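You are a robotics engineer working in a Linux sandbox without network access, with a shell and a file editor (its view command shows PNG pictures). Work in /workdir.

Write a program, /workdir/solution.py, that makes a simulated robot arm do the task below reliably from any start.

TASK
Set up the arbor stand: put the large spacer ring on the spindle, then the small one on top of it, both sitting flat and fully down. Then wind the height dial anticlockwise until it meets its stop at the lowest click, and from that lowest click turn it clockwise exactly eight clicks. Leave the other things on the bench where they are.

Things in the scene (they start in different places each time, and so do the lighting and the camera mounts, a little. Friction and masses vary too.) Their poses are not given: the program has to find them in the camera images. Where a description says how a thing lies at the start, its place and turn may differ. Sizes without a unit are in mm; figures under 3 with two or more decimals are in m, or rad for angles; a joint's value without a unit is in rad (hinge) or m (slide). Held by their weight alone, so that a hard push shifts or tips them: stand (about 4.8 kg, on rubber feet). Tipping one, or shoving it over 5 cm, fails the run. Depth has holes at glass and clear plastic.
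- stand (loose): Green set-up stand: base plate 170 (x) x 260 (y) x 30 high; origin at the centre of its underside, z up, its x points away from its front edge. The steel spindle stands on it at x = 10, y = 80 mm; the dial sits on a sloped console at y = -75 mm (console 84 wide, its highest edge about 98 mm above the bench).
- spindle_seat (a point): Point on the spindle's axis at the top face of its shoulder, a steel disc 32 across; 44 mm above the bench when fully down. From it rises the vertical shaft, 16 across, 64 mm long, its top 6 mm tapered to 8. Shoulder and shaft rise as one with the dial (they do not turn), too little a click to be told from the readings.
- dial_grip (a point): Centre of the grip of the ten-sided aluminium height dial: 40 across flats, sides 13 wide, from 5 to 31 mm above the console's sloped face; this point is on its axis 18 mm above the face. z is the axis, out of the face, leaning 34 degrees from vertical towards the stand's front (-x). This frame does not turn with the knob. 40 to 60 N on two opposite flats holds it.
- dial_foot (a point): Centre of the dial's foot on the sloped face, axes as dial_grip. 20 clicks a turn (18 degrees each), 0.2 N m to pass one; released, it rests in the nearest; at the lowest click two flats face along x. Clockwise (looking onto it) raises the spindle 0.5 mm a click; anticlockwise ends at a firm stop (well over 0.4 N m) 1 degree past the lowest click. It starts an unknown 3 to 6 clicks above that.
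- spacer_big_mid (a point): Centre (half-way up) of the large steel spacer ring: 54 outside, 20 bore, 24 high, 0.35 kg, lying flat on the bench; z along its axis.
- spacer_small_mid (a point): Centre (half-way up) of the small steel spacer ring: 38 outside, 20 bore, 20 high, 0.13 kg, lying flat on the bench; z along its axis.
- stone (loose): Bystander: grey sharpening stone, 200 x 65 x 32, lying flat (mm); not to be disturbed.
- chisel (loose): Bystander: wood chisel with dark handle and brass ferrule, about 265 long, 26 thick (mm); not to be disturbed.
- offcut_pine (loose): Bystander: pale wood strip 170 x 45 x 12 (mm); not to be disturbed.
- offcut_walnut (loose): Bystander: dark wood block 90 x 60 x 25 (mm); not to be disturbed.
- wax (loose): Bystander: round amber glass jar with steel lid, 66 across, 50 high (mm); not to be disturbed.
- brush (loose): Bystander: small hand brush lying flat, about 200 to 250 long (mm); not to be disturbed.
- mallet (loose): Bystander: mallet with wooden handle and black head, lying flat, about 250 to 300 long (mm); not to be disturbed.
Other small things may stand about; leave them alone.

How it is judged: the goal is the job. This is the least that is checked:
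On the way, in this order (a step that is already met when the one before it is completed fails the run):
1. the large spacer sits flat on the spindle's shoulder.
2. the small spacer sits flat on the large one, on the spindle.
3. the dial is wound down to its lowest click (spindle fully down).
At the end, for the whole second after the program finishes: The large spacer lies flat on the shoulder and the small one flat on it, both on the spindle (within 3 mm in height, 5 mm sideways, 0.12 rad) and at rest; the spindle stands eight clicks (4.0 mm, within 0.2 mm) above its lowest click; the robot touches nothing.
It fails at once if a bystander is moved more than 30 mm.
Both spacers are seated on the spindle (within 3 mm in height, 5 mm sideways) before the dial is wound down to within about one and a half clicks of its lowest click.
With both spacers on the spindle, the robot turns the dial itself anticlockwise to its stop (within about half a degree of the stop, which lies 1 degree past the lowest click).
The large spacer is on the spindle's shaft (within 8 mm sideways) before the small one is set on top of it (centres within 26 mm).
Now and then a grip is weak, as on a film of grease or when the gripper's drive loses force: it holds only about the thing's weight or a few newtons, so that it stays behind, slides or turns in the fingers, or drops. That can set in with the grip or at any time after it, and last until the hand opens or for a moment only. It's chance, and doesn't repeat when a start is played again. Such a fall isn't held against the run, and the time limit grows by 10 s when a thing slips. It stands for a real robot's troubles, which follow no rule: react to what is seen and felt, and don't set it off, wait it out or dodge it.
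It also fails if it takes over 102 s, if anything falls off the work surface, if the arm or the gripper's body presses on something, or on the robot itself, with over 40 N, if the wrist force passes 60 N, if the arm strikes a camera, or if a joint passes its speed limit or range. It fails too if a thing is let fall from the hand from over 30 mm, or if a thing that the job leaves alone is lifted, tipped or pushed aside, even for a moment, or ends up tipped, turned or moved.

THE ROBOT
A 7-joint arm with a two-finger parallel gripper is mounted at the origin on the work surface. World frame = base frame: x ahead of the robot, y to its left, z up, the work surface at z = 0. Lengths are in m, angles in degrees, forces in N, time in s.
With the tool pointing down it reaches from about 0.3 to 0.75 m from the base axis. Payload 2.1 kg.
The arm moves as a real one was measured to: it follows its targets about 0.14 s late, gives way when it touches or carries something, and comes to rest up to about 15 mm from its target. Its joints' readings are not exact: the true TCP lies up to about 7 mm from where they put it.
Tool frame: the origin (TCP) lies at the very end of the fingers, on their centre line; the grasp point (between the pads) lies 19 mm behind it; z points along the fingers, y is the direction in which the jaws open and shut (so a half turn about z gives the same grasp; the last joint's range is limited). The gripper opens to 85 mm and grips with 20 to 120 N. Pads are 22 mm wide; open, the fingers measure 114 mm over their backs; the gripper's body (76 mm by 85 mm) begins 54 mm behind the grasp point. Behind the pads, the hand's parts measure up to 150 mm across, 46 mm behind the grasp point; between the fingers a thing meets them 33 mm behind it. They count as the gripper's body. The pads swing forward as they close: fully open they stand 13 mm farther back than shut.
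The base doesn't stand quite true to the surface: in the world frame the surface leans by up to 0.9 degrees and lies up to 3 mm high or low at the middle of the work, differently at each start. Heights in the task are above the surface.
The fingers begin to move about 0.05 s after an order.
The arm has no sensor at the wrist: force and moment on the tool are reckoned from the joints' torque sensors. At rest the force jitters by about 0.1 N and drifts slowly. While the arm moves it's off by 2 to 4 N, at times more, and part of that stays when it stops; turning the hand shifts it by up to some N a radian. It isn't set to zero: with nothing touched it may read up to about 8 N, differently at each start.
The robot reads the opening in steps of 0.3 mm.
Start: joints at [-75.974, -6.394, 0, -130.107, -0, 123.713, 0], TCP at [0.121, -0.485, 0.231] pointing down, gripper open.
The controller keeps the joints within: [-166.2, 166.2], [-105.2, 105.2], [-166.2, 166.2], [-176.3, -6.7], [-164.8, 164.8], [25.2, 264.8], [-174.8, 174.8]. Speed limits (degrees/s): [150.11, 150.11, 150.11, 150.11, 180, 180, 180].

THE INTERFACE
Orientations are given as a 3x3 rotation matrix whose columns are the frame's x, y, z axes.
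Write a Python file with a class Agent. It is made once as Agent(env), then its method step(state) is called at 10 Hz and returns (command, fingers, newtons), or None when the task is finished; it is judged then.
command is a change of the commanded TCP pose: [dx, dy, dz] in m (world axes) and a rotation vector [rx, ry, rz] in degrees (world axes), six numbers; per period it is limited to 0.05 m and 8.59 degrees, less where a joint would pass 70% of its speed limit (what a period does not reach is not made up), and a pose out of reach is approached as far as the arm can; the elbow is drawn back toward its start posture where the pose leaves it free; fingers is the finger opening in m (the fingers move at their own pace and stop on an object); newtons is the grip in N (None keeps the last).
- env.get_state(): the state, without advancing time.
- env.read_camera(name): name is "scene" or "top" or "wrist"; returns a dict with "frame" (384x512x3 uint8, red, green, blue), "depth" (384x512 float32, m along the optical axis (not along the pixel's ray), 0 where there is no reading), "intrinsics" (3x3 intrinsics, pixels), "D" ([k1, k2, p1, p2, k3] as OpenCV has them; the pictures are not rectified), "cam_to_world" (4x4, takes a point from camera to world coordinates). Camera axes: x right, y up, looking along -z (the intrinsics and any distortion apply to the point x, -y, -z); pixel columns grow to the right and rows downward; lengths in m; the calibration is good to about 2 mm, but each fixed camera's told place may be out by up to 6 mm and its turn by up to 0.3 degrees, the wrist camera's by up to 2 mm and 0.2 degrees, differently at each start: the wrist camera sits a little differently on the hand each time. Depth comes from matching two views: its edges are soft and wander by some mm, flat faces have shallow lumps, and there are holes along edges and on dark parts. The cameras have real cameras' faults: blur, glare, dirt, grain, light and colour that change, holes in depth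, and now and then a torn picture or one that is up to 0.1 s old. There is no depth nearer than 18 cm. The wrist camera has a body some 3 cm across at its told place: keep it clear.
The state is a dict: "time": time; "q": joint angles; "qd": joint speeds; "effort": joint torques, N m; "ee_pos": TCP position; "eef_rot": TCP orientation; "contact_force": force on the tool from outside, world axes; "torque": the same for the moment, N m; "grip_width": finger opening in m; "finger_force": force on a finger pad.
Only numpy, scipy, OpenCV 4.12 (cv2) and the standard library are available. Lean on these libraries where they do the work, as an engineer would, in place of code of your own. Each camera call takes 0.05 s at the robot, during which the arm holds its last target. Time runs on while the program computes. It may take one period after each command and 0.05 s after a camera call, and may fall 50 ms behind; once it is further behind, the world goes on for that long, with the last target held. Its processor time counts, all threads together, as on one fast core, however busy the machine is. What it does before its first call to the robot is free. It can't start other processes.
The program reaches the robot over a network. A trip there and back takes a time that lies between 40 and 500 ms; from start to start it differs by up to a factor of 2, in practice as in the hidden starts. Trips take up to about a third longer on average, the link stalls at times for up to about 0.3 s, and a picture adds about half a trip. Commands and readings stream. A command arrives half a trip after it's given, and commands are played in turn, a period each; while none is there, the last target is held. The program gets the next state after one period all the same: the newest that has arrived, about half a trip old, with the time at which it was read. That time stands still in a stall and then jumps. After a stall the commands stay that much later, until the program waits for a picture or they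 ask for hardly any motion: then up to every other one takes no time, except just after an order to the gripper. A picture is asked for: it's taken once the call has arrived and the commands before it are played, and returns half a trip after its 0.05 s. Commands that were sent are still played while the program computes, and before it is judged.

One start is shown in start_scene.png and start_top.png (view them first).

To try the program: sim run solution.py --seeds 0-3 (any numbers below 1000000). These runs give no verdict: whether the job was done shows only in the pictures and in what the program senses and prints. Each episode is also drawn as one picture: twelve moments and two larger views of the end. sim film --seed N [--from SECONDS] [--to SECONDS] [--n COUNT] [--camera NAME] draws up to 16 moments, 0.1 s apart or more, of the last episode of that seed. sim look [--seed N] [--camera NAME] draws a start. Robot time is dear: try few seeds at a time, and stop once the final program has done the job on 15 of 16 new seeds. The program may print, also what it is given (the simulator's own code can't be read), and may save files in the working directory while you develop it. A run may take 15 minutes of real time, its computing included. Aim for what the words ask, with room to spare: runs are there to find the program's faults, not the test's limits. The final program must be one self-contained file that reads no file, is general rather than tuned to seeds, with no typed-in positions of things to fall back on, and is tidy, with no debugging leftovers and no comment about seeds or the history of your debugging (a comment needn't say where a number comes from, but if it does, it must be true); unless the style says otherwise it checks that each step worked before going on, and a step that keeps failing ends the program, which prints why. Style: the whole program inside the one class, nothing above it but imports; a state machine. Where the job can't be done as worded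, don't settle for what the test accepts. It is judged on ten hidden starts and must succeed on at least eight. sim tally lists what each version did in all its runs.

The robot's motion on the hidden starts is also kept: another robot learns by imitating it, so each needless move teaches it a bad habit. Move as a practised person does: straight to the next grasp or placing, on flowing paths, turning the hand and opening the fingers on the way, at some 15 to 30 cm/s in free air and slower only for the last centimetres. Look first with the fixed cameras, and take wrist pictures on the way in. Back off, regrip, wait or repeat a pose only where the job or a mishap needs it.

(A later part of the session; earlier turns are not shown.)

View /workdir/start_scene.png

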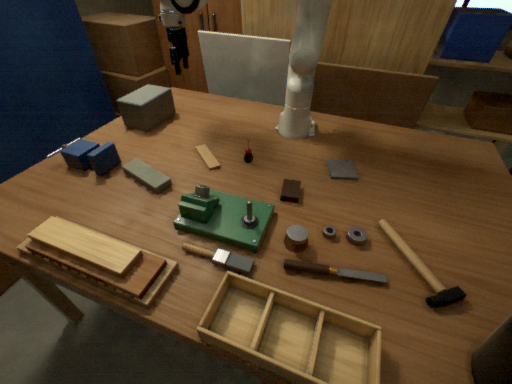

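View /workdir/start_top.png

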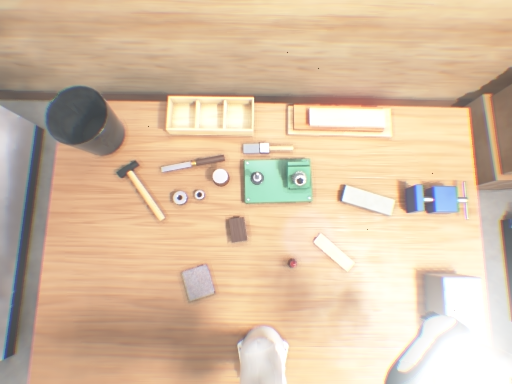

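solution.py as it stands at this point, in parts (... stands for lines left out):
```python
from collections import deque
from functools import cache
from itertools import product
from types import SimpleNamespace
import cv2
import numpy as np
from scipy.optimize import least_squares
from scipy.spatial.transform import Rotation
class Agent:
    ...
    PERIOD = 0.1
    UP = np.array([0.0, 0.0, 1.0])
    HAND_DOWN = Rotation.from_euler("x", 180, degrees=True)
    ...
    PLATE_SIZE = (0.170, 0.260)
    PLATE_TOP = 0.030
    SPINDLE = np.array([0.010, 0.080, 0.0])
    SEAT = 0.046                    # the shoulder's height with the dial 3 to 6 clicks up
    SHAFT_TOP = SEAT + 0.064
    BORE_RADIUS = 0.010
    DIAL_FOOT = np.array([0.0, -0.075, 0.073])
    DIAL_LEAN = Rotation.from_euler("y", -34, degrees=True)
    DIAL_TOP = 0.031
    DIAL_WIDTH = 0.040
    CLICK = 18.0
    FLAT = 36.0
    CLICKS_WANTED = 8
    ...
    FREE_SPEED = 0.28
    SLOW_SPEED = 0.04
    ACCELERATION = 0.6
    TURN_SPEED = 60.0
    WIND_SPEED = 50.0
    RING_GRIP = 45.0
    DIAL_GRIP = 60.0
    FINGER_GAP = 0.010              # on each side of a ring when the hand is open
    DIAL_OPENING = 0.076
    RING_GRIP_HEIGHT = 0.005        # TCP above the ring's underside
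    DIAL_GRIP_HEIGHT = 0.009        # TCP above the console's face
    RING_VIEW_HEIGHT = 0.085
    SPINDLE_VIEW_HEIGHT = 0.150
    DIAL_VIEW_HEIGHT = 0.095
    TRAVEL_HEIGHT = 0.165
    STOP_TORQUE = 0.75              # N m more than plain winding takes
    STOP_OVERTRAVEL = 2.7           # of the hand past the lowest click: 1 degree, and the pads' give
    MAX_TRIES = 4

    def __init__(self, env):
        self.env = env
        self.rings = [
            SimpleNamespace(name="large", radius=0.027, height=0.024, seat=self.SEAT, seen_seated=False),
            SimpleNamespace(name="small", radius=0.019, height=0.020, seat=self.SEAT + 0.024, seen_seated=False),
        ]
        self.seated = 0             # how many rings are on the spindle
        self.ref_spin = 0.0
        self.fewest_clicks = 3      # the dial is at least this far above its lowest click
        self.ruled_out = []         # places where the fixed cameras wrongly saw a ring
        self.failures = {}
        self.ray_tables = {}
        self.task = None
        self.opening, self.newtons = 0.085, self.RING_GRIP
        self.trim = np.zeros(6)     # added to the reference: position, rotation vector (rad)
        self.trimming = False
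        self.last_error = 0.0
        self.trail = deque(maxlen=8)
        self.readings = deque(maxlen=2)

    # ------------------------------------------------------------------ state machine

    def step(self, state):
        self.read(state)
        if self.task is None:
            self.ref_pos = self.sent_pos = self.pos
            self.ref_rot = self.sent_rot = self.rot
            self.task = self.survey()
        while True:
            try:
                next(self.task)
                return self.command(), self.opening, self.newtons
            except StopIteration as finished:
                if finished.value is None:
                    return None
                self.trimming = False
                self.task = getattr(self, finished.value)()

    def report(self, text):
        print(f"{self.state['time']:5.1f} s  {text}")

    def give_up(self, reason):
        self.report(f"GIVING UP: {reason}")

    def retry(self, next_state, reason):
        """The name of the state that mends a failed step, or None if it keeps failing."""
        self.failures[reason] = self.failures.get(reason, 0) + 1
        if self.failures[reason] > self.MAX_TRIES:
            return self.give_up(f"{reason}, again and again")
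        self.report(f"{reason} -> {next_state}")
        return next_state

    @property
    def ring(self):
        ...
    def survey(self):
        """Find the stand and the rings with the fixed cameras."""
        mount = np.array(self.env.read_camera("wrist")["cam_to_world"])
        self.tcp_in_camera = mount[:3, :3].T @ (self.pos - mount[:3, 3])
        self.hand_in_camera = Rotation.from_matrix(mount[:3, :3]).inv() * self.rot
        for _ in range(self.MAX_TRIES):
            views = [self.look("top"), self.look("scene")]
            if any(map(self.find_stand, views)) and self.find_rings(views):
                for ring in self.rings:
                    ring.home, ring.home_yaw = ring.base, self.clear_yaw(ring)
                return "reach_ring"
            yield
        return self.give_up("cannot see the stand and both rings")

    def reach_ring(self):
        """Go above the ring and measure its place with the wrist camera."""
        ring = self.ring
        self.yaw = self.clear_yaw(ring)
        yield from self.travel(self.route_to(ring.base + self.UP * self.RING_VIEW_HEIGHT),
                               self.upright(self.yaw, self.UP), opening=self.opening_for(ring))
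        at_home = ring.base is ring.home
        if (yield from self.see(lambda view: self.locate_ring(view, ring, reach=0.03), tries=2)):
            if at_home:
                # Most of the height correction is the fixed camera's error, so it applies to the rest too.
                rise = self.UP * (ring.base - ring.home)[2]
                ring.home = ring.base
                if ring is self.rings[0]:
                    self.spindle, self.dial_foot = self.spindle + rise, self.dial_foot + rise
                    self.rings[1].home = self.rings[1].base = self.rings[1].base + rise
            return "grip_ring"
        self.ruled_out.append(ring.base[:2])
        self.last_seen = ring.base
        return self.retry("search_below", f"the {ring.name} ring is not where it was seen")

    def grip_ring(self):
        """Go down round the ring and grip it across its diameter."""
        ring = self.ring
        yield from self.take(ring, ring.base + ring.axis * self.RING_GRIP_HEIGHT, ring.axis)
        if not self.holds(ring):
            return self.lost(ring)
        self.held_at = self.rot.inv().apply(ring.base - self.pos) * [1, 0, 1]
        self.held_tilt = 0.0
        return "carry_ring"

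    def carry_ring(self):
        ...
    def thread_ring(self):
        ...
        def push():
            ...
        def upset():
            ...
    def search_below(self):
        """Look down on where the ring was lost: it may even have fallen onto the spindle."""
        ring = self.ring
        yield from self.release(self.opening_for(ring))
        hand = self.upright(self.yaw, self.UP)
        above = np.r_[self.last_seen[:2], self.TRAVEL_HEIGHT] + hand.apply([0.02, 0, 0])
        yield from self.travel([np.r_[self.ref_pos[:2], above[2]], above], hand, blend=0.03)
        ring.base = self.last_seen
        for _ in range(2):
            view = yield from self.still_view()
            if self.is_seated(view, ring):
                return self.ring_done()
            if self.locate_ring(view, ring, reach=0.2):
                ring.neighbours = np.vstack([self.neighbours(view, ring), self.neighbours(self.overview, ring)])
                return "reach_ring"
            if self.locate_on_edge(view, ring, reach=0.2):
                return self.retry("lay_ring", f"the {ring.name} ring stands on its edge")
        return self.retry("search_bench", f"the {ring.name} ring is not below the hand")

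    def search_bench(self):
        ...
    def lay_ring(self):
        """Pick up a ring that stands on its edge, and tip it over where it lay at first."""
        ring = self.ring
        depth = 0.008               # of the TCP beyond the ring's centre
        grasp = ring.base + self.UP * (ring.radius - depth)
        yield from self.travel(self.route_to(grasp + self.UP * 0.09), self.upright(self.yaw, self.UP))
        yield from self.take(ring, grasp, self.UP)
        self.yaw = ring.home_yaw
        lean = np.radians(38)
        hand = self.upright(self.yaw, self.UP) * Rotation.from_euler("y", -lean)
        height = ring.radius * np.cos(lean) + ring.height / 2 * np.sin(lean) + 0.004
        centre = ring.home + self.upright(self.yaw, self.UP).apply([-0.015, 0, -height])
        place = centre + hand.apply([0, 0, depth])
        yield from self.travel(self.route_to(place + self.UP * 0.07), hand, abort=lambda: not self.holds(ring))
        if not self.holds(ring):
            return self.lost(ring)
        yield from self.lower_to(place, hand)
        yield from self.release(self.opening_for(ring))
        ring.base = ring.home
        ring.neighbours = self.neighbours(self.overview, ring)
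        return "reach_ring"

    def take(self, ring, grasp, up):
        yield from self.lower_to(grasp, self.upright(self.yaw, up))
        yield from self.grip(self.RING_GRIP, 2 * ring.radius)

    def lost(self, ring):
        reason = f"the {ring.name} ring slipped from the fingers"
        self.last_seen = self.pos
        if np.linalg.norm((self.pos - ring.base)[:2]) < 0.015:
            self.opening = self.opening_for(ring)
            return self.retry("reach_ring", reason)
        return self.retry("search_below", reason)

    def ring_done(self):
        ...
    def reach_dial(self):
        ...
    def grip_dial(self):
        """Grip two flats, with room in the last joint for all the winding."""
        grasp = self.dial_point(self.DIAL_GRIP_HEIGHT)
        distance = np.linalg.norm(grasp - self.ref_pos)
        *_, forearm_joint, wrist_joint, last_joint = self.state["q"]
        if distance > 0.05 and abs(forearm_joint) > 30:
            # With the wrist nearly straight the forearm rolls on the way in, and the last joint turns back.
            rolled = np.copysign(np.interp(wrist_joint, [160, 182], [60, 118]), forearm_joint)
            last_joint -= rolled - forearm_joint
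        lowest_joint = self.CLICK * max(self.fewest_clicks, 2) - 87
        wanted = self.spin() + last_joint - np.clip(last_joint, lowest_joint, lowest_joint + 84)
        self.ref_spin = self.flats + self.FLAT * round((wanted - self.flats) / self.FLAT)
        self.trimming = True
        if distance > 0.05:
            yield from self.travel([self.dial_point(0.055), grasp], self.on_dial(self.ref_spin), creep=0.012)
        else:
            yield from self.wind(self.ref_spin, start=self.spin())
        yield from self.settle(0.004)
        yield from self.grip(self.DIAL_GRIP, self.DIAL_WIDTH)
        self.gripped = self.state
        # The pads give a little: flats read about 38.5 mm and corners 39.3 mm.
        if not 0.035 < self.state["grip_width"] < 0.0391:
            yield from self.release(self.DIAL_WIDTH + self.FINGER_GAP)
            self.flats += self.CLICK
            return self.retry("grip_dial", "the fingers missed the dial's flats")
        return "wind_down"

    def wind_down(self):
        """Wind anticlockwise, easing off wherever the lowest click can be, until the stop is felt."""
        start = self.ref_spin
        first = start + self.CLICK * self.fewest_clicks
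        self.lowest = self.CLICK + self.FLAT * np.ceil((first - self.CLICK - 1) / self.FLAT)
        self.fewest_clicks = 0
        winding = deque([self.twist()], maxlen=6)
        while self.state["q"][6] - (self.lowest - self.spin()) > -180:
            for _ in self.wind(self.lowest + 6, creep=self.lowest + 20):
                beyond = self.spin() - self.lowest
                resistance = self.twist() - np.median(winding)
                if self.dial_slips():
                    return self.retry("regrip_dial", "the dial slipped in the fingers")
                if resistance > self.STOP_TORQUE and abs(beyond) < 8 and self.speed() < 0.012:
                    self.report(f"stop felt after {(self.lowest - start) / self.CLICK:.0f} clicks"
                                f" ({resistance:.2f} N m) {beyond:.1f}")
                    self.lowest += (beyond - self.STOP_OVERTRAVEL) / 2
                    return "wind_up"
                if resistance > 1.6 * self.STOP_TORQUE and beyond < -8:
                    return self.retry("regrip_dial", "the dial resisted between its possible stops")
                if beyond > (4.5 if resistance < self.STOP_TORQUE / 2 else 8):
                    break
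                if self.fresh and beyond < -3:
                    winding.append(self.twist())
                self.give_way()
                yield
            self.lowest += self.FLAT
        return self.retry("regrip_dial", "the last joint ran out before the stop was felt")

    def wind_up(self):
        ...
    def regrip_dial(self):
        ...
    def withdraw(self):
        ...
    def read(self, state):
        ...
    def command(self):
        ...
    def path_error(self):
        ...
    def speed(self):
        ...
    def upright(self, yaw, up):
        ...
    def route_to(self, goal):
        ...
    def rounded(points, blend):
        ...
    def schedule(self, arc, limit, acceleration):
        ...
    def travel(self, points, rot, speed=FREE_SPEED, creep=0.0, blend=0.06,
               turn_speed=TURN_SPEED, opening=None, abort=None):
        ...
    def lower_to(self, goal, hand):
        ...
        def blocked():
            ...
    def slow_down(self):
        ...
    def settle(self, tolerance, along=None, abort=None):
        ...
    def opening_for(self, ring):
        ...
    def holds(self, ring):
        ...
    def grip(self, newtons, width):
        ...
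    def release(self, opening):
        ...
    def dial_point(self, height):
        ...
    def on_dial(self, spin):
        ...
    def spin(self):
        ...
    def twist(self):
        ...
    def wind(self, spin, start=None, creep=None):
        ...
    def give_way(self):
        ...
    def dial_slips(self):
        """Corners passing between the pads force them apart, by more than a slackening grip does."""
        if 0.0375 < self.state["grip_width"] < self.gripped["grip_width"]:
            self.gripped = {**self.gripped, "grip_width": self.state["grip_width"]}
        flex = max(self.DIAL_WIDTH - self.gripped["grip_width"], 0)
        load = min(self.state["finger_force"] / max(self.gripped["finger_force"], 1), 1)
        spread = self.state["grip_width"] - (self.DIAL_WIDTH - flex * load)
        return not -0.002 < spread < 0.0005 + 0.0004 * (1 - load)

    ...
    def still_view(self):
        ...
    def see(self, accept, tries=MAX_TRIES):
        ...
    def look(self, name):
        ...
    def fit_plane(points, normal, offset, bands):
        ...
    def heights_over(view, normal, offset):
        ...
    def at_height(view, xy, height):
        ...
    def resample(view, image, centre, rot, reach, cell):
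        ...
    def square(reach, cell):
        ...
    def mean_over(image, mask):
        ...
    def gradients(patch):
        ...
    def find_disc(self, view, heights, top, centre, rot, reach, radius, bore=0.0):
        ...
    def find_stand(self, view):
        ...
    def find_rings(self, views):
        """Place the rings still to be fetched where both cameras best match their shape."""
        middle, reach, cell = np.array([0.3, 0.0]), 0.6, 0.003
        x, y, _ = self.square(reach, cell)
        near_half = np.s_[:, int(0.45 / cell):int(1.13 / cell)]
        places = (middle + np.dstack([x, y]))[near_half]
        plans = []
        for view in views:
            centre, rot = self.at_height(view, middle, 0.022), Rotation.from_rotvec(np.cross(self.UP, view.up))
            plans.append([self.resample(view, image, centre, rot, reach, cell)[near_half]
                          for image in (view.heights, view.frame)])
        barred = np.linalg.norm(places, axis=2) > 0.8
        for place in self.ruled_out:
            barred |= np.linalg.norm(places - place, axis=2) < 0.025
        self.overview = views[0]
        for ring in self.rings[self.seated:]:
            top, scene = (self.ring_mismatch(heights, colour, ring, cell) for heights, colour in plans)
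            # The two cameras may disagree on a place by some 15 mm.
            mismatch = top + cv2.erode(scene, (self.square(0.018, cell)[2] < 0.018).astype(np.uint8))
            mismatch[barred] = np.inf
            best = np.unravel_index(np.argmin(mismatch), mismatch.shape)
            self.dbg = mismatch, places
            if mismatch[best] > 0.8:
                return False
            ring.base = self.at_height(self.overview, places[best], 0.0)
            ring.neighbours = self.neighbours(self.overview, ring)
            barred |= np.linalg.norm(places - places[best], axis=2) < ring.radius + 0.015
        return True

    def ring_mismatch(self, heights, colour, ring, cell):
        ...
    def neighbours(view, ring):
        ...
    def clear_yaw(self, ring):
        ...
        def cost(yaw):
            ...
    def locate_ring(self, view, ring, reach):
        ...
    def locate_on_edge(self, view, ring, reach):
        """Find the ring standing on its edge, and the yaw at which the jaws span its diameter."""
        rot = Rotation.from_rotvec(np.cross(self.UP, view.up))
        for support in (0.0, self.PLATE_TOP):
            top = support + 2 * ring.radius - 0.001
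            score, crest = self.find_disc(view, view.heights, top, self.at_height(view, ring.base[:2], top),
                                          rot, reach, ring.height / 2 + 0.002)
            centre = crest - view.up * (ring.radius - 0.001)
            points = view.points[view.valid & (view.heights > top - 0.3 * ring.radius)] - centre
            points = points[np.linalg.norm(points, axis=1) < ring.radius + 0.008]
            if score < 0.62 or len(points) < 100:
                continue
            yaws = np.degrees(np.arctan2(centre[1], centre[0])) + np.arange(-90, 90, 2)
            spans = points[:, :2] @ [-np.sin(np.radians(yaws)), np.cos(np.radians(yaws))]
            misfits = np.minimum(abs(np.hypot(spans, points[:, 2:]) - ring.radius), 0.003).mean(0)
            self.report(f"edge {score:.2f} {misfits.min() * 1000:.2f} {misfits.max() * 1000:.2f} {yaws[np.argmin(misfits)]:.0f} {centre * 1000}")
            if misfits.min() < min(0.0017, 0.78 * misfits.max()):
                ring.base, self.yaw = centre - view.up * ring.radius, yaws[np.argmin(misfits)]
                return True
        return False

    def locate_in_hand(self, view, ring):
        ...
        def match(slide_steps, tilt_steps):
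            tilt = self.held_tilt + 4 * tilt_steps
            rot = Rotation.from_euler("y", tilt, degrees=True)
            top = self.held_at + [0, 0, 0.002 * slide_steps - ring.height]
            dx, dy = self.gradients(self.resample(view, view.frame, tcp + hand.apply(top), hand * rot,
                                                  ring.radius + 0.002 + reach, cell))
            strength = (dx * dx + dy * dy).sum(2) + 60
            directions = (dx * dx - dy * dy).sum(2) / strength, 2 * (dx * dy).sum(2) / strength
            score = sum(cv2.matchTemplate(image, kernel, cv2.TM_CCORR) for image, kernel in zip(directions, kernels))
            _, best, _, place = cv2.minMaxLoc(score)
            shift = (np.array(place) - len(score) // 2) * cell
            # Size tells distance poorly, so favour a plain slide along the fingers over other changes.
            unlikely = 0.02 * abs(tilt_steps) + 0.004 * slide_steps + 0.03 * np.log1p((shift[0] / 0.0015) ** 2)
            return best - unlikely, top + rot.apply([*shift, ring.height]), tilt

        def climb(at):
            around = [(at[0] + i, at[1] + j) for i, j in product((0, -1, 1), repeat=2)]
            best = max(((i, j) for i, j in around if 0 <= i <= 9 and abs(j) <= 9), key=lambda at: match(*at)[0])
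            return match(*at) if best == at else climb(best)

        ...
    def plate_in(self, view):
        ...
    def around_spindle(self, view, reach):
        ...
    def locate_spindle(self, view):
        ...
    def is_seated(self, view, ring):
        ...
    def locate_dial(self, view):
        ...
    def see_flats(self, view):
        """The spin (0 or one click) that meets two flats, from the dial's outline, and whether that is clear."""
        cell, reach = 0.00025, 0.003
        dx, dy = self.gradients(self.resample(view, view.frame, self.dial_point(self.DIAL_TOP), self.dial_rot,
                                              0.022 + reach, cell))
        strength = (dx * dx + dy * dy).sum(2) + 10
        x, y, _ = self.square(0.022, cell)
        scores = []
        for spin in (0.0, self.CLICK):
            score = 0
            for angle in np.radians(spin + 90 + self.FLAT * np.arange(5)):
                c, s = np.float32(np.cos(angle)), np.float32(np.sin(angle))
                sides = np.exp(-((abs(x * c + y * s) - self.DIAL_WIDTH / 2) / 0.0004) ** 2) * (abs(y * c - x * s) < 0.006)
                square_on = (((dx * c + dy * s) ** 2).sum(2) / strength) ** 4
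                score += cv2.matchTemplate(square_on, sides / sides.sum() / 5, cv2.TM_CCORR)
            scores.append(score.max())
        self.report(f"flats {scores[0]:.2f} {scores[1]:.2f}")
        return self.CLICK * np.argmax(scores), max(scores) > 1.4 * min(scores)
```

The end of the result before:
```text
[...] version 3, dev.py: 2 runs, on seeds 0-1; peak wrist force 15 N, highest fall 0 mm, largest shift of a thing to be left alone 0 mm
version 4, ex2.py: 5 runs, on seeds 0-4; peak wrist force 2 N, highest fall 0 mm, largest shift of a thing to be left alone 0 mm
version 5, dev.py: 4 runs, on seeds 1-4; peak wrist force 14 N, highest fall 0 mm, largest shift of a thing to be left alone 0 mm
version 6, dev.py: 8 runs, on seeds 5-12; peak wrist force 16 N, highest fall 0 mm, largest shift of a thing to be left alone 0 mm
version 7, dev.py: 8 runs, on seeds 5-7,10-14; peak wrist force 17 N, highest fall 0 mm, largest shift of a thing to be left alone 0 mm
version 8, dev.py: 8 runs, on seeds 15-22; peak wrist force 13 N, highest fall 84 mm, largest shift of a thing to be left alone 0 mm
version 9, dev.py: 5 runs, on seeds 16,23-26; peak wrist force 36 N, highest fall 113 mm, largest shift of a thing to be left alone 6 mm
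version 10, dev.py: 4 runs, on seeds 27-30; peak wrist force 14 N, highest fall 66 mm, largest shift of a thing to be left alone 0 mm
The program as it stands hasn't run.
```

```bash
cd /workdir && sed -n 739,782p solution.py; grep -n "version 9\|bystander" runs.txt | head; tail -120 runs.txt | cut -c1-160 | head -80
```

```text
    # ------------------------------------------------------------------ seeing: fixed cameras

    def find_stand(self, view):
        """Fit the base plate's outline to the largest raised green patch."""
        red, green, blue = cv2.split(cv2.GaussianBlur(view.frame, (3, 3), 0).astype(np.float32))
        raised = view.valid & (view.heights > 0.012) & (view.heights < 0.13)
        mask = (raised & (green > 1.08 * red) & (green > 0.95 * blue)).astype(np.uint8)
        count, labels, stats, _ = cv2.connectedComponentsWithStats(
            cv2.morphologyEx(mask, cv2.MORPH_OPEN, np.ones((3, 3))))
        if count < 2:
            return False
        stand = labels == 1 + np.argmax(stats[1:, cv2.CC_STAT_AREA])
        plate = view.points[stand & (view.heights < 0.04), :2]
        console = view.points[stand & (view.heights > 0.055), :2]
        if len(plate) < 200 or len(console) < 30:
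            return False
        centre, size, yaw = cv2.minAreaRect(plate)
        if np.abs(np.sort(size) - self.PLATE_SIZE).max() > 0.025:
            return False
        rot = Rotation.from_euler("z", yaw + 90 * (size[0] > size[1]), degrees=True)
        if (console.mean(0) - centre) @ rot.apply([0, 1, 0])[:2] > 0:
            rot = Rotation.from_euler("z", 180, degrees=True) * rot
        origin = self.at_height(view, centre, 0.0)
        self.stand_up = view.up
        self.spindle = origin + rot.apply(self.SPINDLE)
        self.dial_foot = origin + rot.apply(self.DIAL_FOOT)
        self.dial_rot = rot * self.DIAL_LEAN
        return True

    def find_rings(self, views):
        """Place the rings still to be fetched where both cameras best match their shape."""
        middle, reach, cell = np.array([0.3, 0.0]), 0.6, 0.003
        x, y, _ = self.square(reach, cell)
        near_half = np.s_[:, int(0.45 / cell):int(1.13 / cell)]
        places = (middle + np.dstack([x, y]))[near_half]
        plans = []
        for view in views:
            centre, rot = self.at_height(view, middle, 0.022), Rotation.from_rotvec(np.cross(self.UP, view.up))
            plans.append([self.resample(view, image, centre, rot, reach, cell)[near_half]
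                          for image in (view.heights, view.frame)])
        barred = np.linalg.norm(places, axis=2) > 0.8
        for place in self.ruled_out:
            barred |= np.linalg.norm(places - place, axis=2) < 0.025
        self.overview = views[0]
    data/r_28591_8352.pkl
seed 23 drawn, picture: /workdir/pics/film_52_23.png
seed 24 drawn, picture: /workdir/pics/film_52_24.png
seed 25 drawn, picture: /workdir/pics/film_52_25.png
seed 26 drawn, picture: /workdir/pics/film_52_26.png
4 run
seed 27: ran (59.15 s, 0.67 s of it while the program computed)
  peaks (forces smoothed over 0.04 s; joint_speed as a share of its limit): {'wrist_N': 12.99, 'joint_speed': 0.69}
  printed:
      5.4 s  ring score 0.98 moved [-6.   7.  26.4]
     10.0 s  spindle n 713 res 0.37 moved [-2.8  9.7 -0.7]
     10.0 s  in hand [-2.6  0.   6.7] -> [-1.1 -1.5  6.7] tilt 0.0 score 0.83
     12.3 s  large ring set down, +0.9 mm from the height expected
     14.9 s  ring score 0.95 moved [-3.5 11.5 20.1]
    FORCED edge
     25.7 s  seated? n 0 0.00
     25.7 s  ring score 0.33 moved [14.  -6.  -2.3]
     25.7 s  edge 0.89 1.20 1.76 -19 [317.8 395.9  23.1]
     25.7 s  the small ring stands on its edge -> lay_ring
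     35.3 s  ring score 0.97 moved [ 3.5 -1.5 19.8]
     39.8 s  spindle n 563 res 0.57 moved [0.6 0.9 0. ]
     39.8 s  seated? n 3145 0.90
     39.8 s  in hand [ 0.9 -0.   7.6] -> [ 1.4 -1.5  7.6] tilt 0.0 score 0.90
     42.3 s  small ring set down, +0.9 mm from the height expected
     44.8 s  dial score 0.98 moved [-0.1 -1.8 -0.4] [ 0.2 -1.1  0.4]
     44.8 s  seated? n 825 0.93
     44.8 s  flats 0.46 0.76
     52.4 s  stop felt after 6 clicks (0.83 N m) 2.1
     56.0 s  turned 7.9 clicks clockwise
     57.5 s  dial score 0.99 moved [ 0.8 -3.2  0.4] [-0.1  0.2 -0. ]
     57.5 s  flats 0.41 0.65
     57.5 s  done
    data/r_28925_13474.pkl
seed 28: ran (43.45 s, 0.73 s of it while the program computed)
  peaks (forces smoothed over 0.04 s; joint_speed as a share of its limit): {'wrist_N': 10.89, 'joint_speed': 0.69}
  printed:
      5.2 s  ring score 0.97 moved [ 0.3 -1.3 25.5]
      9.4 s  spindle n 846 res 0.48 moved [ 3.4 -2.   0.9]
      9.4 s  in hand [-2.   0.   6.2] -> [-1.   1.   6.2] tilt 0.0 score 0.50
    FORCED ('thread_ring', 0, 3, 6, 0.06) [0.6 0.  0.1]
     10.0 s  the large ring slipped from the fingers -> search_below
     11.2 s  seated? n 46 0.17
     11.2 s  ring score 0.94 moved [  61.    69.  -119.9]
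     13.3 s  ring score 0.97 moved [-0.   0.  24.1]
     16.6 s  spindle n 778 res 0.48 moved [ 0.7 -0.8  0.1]
     16.6 s  in hand [-2.3 -0.   6.9] -> [-0.8  1.   6.9] tilt 0.0 score 0.52
     19.9 s  large ring set down, -0.3 mm from the height expected
     22.6 s  ring score 0.93 moved [ 6.6  0.2 19.8]
     26.7 s  spindle n 493 res 0.45 moved [-1.   1.  -0.3]
     26.7 s  seated? n 3079 0.92
     26.7 s  in hand [ 0.5 -0.   6.9] -> [2.  1.  6.9] tilt 0.0 score 0.54
     28.9 s  small ring set down, -0.3 mm from the height expected
     31.4 s  dial score 0.97 moved [-1.5  0.8 -0.2] [-0.2 -1.   0.3]
     31.4 s  seated? n 918 0.82
     31.4 s  flats 0.71 0.42
     36.9 s  stop felt after 3 clicks (0.84 N m) 2.4
     40.5 s  turned 7.9 clicks clockwise
     41.9 s  dial score 0.99 moved [ 1.7 -1.1  0.8] [-0.1  0.  -0.1]
     41.9 s  flats 0.34 0.58
     41.9 s  done
    data/r_28884_13477.pkl
seed 29: ran (44.97 s, 0.28 s of it while the program computed)
  peaks (forces smoothed over 0.04 s; joint_speed as a share of its limit): {'wrist_N': 14.14, 'joint_speed': 0.7}
  printed:
      5.3 s  ring score 0.97 moved [ 0.1  5.3 28.1]
      9.9 s  spindle n 769 res 0.35 moved [ 3.6  4.3 -0.4]
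      9.9 s  in hand [-2.2 -0.   6.9] -> [-0.2 -1.   6.9] tilt 0.0 score 0.87
     12.5 s  large ring set down, +0.8 mm from the height expected
     14.9 s  ring score 0.94 moved [ 1.5  6.5 20.7]
     17.5 s  the small ring slipped from the fingers -> reach_ring
     18.4 s  ring score 0.96 moved [ 0.5  0.5 20. ]
     22.3 s  spindle n 471 res 0.36 moved [-0.3  0.  -0.1]
     22.3 s  seated? n 3395 0.93
     22.3 s  in hand [0.8 0.  7.1] -> [ 2.3 -1.   7.1] tilt 0.0 score 0.83
     24.9 s  small ring set down, +0.9 mm from the height expected
     27.6 s  dial score 0.99 moved [-1.5  0.2  3.5] [-1.2 -0.6  0.4]
     27.6 s  seated? n 553 0.97
     27.6 s  flats 0.80 0.53
    FORCED parity
     32.3 s  the fingers missed the dial's flats -> grip_dial
```

```bash
cd /workdir && cp solution.py data/before_cleanup.py && python3 - <<'EOF'
import re
s = open('solution.py').read()
def rep(a, b):
    global s
    assert s.count(a) == 1, (s.count(a), a)
    s = s.replace(a, b)
for key in ('ring score', 'edge {score', 'in hand {', 'spindle n ', 'seated\\? n', 'dial score', 'flats {scores'):
    s, n = re.subn(r' *self\.report\(f"' + key.replace('{', r'\{') + r'.*\n', '', s); assert n == 1, key
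rep('''N m) {beyond:.1f}")''', '''N m)")''')
rep('            self.dbg = mismatch, places\n', '')
s, n = re.subn(r' *self\.clr = .*\n', '', s); assert n == 1

rep(s[s.index('    def __init__(self, env):'):s.index('    # ------------------------------------------------------------------ state machine')],
'''    def __init__(self, env):
        self.env = env
        self.task = None            # the running state
        self.failures = {}

        # The arm: its readings, the reference that the states move, and what was last sent.
        self.readings = deque(maxlen=2)
        self.state = self.pos = self.rot = self.force = None
        self.fresh = False          # whether this period brought a new reading
        self.ref_pos = self.ref_rot = self.sent_pos = self.sent_rot = None
        self.trail = deque(maxlen=8)
        self.trim = np.zeros(6)     # added to the reference: position, rotation vector (rad)
        self.trimming = False
        self.last_error = 0.0
        self.opening, self.newtons = 0.085, self.RING_GRIP

        # The cameras.
        self.ray_tables = {}
        self.overview = None        # the top camera's latest picture
        self.tcp_in_camera = self.hand_in_camera = None

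        # The stand: the spindle's axis at bench level, the stand's vertical, and the dial's frame.
        self.spindle = self.stand_up = self.dial_foot = self.dial_rot = None

        # The rings.
        self.rings = [self.new_ring("large", 0.027, 0.024, seat=self.SEAT),
                      self.new_ring("small", 0.019, 0.020, seat=self.SEAT + 0.024)]
        self.seated = 0             # how many are on the spindle
        self.yaw = 0.0              # of the hand, for the ring in work
        self.held_at = None         # the held ring's base in the tool frame
        self.held_tilt = 0.0        # and its tilt about the jaws' axis
        self.last_seen = None       # where to look for a lost ring
        self.ruled_out = []         # places where a ring turned out not to be

        # The dial.
        self.ref_spin = 0.0
        self.flats = None           # a spin at which the jaws meet two flats
        self.lowest = None          # the spin of the lowest click
        self.fewest_clicks = 3      # the dial is at least this far above its lowest click
        self.gripped = None         # the readings just after gripping it
        self.flats_width = None     # the opening that is read on its flats

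    @staticmethod
    def new_ring(name, radius, height, seat):
        """`base` is the centre of a ring's underside, and `home` where that was at the start."""
        return SimpleNamespace(name=name, radius=radius, height=height, seat=seat, seen_seated=False,
                               base=None, axis=None, neighbours=None, home=None, home_yaw=None)

''')

rep('''        mount = np.array(self.env''', '''        # With the arm at rest, a wrist picture tells how that camera sits on the hand.
        mount = np.array(self.env''')

rep(s[s.index('        at_home = ring.base is ring.home'):s.index('    def grip_ring(self):')],
'''        expected = ring.base
        if not (yield from self.see(lambda view: self.locate_ring(view, ring, reach=0.03), tries=2)):
            self.ruled_out.append(expected[:2])
            self.last_seen = expected
            return self.retry("search_below", f"the {ring.name} ring is not where it was seen")
        if np.array_equal(expected, ring.home):
            ring.home = ring.base
            if ring is self.rings[0]:
                self.correct_heights((ring.base - expected)[2])
        return "grip_ring"

''')
rep('''    def take(self, ring, grasp, up):
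''', '''    def correct_heights(self, error):
        """The top camera's error in height, found at the large ring, applies to the rest too."""
        rise, small = self.UP * error, self.rings[1]
        self.spindle, self.dial_foot = self.spindle + rise, self.dial_foot + rise
        small.home = small.base = small.base + rise

    def take(self, ring, grasp, up):
''')
rep('''    def lost(self, ring):
''', '''    def lost(self, ring):
        """The next state after a slip: straight back to a ring that stayed behind, or else a search."""
''')
rep('''                ring.neighbours = np.vstack([self.neighbours(view, ring), self.neighbours(self.overview, ring)])
''', '''                ring.neighbours = np.vstack([self.neighbours(seen, ring) for seen in (view, self.overview)])
''')
rep('''        yield from self.travel(self.route_to(place + self.UP * 0.07), hand, abort=lambda: not self.holds(ring))
''', '''        yield from self.travel(self.route_to(place + self.UP * 0.07), hand,
                               abort=lambda: not self.holds(ring))
''')
rep('''        self.gripped = self.state
        # The pads give a little: flats read about 38.5 mm and corners 39.3 mm.
        if not 0.035 < self.state["grip_width"] < 0.0391:
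''', '''        self.gripped, self.flats_width = self.state, self.state["grip_width"]
        # The pads give a little: flats read about 38.5 mm and corners 39.3 mm.
        if not 0.035 < self.flats_width < 0.0391:
''')
rep(s[s.index('        if 0.0375 < self.state["grip_width"]'):s.index('        return not -0.002 < spread')],
'''        width = self.state["grip_width"]
        if 0.0375 < width < self.flats_width:       # the pads are still bedding in
            self.flats_width = width
        flex = max(self.DIAL_WIDTH - self.flats_width, 0)
        load = min(self.state["finger_force"] / max(self.gripped["finger_force"], 1), 1)
        spread = width - (self.DIAL_WIDTH - flex * load)
''')
rep('score < 0.62 or', 'score < 0.68 or')
rep('misfits.min() < min(0.0017, 0.78 * misfits.max())', 'misfits.min() < 0.85 * misfits.max()')
rep('''            score = sum(cv2.matchTemplate(image, kernel, cv2.TM_CCORR) for image, kernel in zip(directions, kernels))
''', '''            score = sum(cv2.matchTemplate(*pair, cv2.TM_CCORR) for pair in zip(directions, kernels))
''')
rep('''            unlikely = 0.02 * abs(tilt_steps) + 0.004 * slide_steps + 0.03 * np.log1p((shift[0] / 0.0015) ** 2)
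''', '''            unlikely = (0.02 * abs(tilt_steps) + 0.004 * slide_steps
                        + 0.03 * np.log1p((shift[0] / 0.0015) ** 2))
''')
rep('''            best = max(((i, j) for i, j in around if 0 <= i <= 9 and abs(j) <= 9), key=lambda at: match(*at)[0])
''', '''            allowed = [(i, j) for i, j in around if 0 <= i <= 9 and abs(j) <= 9]
            best = max(allowed, key=lambda steps: match(*steps)[0])
''')
rep('''                sides = np.exp(-((abs(x * c + y * s) - self.DIAL_WIDTH / 2) / 0.0004) ** 2) * (abs(y * c - x * s) < 0.006)
''', '''                across, along = abs(x * c + y * s), abs(y * c - x * s)
                sides = np.exp(-((across - self.DIAL_WIDTH / 2) / 0.0004) ** 2) * (along < 0.006)
''')
rep('''        """The spin (0 or one click) that meets two flats, from the dial's outline, and whether that is clear."""''',
    '''        """The spin (0 or one click) that meets two flats of the outline seen, and whether that is clear."""''')
open('solution.py', 'w').write(s)
EOF
awk 'length>110{print FILENAME": "FNR": "length}' solution.py; grep -n "report(" solution.py; python3 -m pyflakes solution.py 2>&1 | head; python3 -c "import solution"; wc -l solution.py
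```

```text
solution.py: 811: 111
131:    def report(self, text):
135:        self.report(f"GIVING UP: {reason}")
142:        self.report(f"{reason} -> {next_state}")
245:        self.report(f"{ring.name} ring set down, {gap * 1000:+.1f} mm from the height expected")
386:                    self.report(f"stop felt after {(self.lowest - start) / self.CLICK:.0f} clicks"
415:        self.report(f"turned {(self.lowest - self.spin()) / self.CLICK:.1f} clicks clockwise")
432:        self.report("done" if clear else "done (the last picture of the dial was unclear)")
617:            self.report("the grip feels weak -> gripping anew")
1024 solution.py
```

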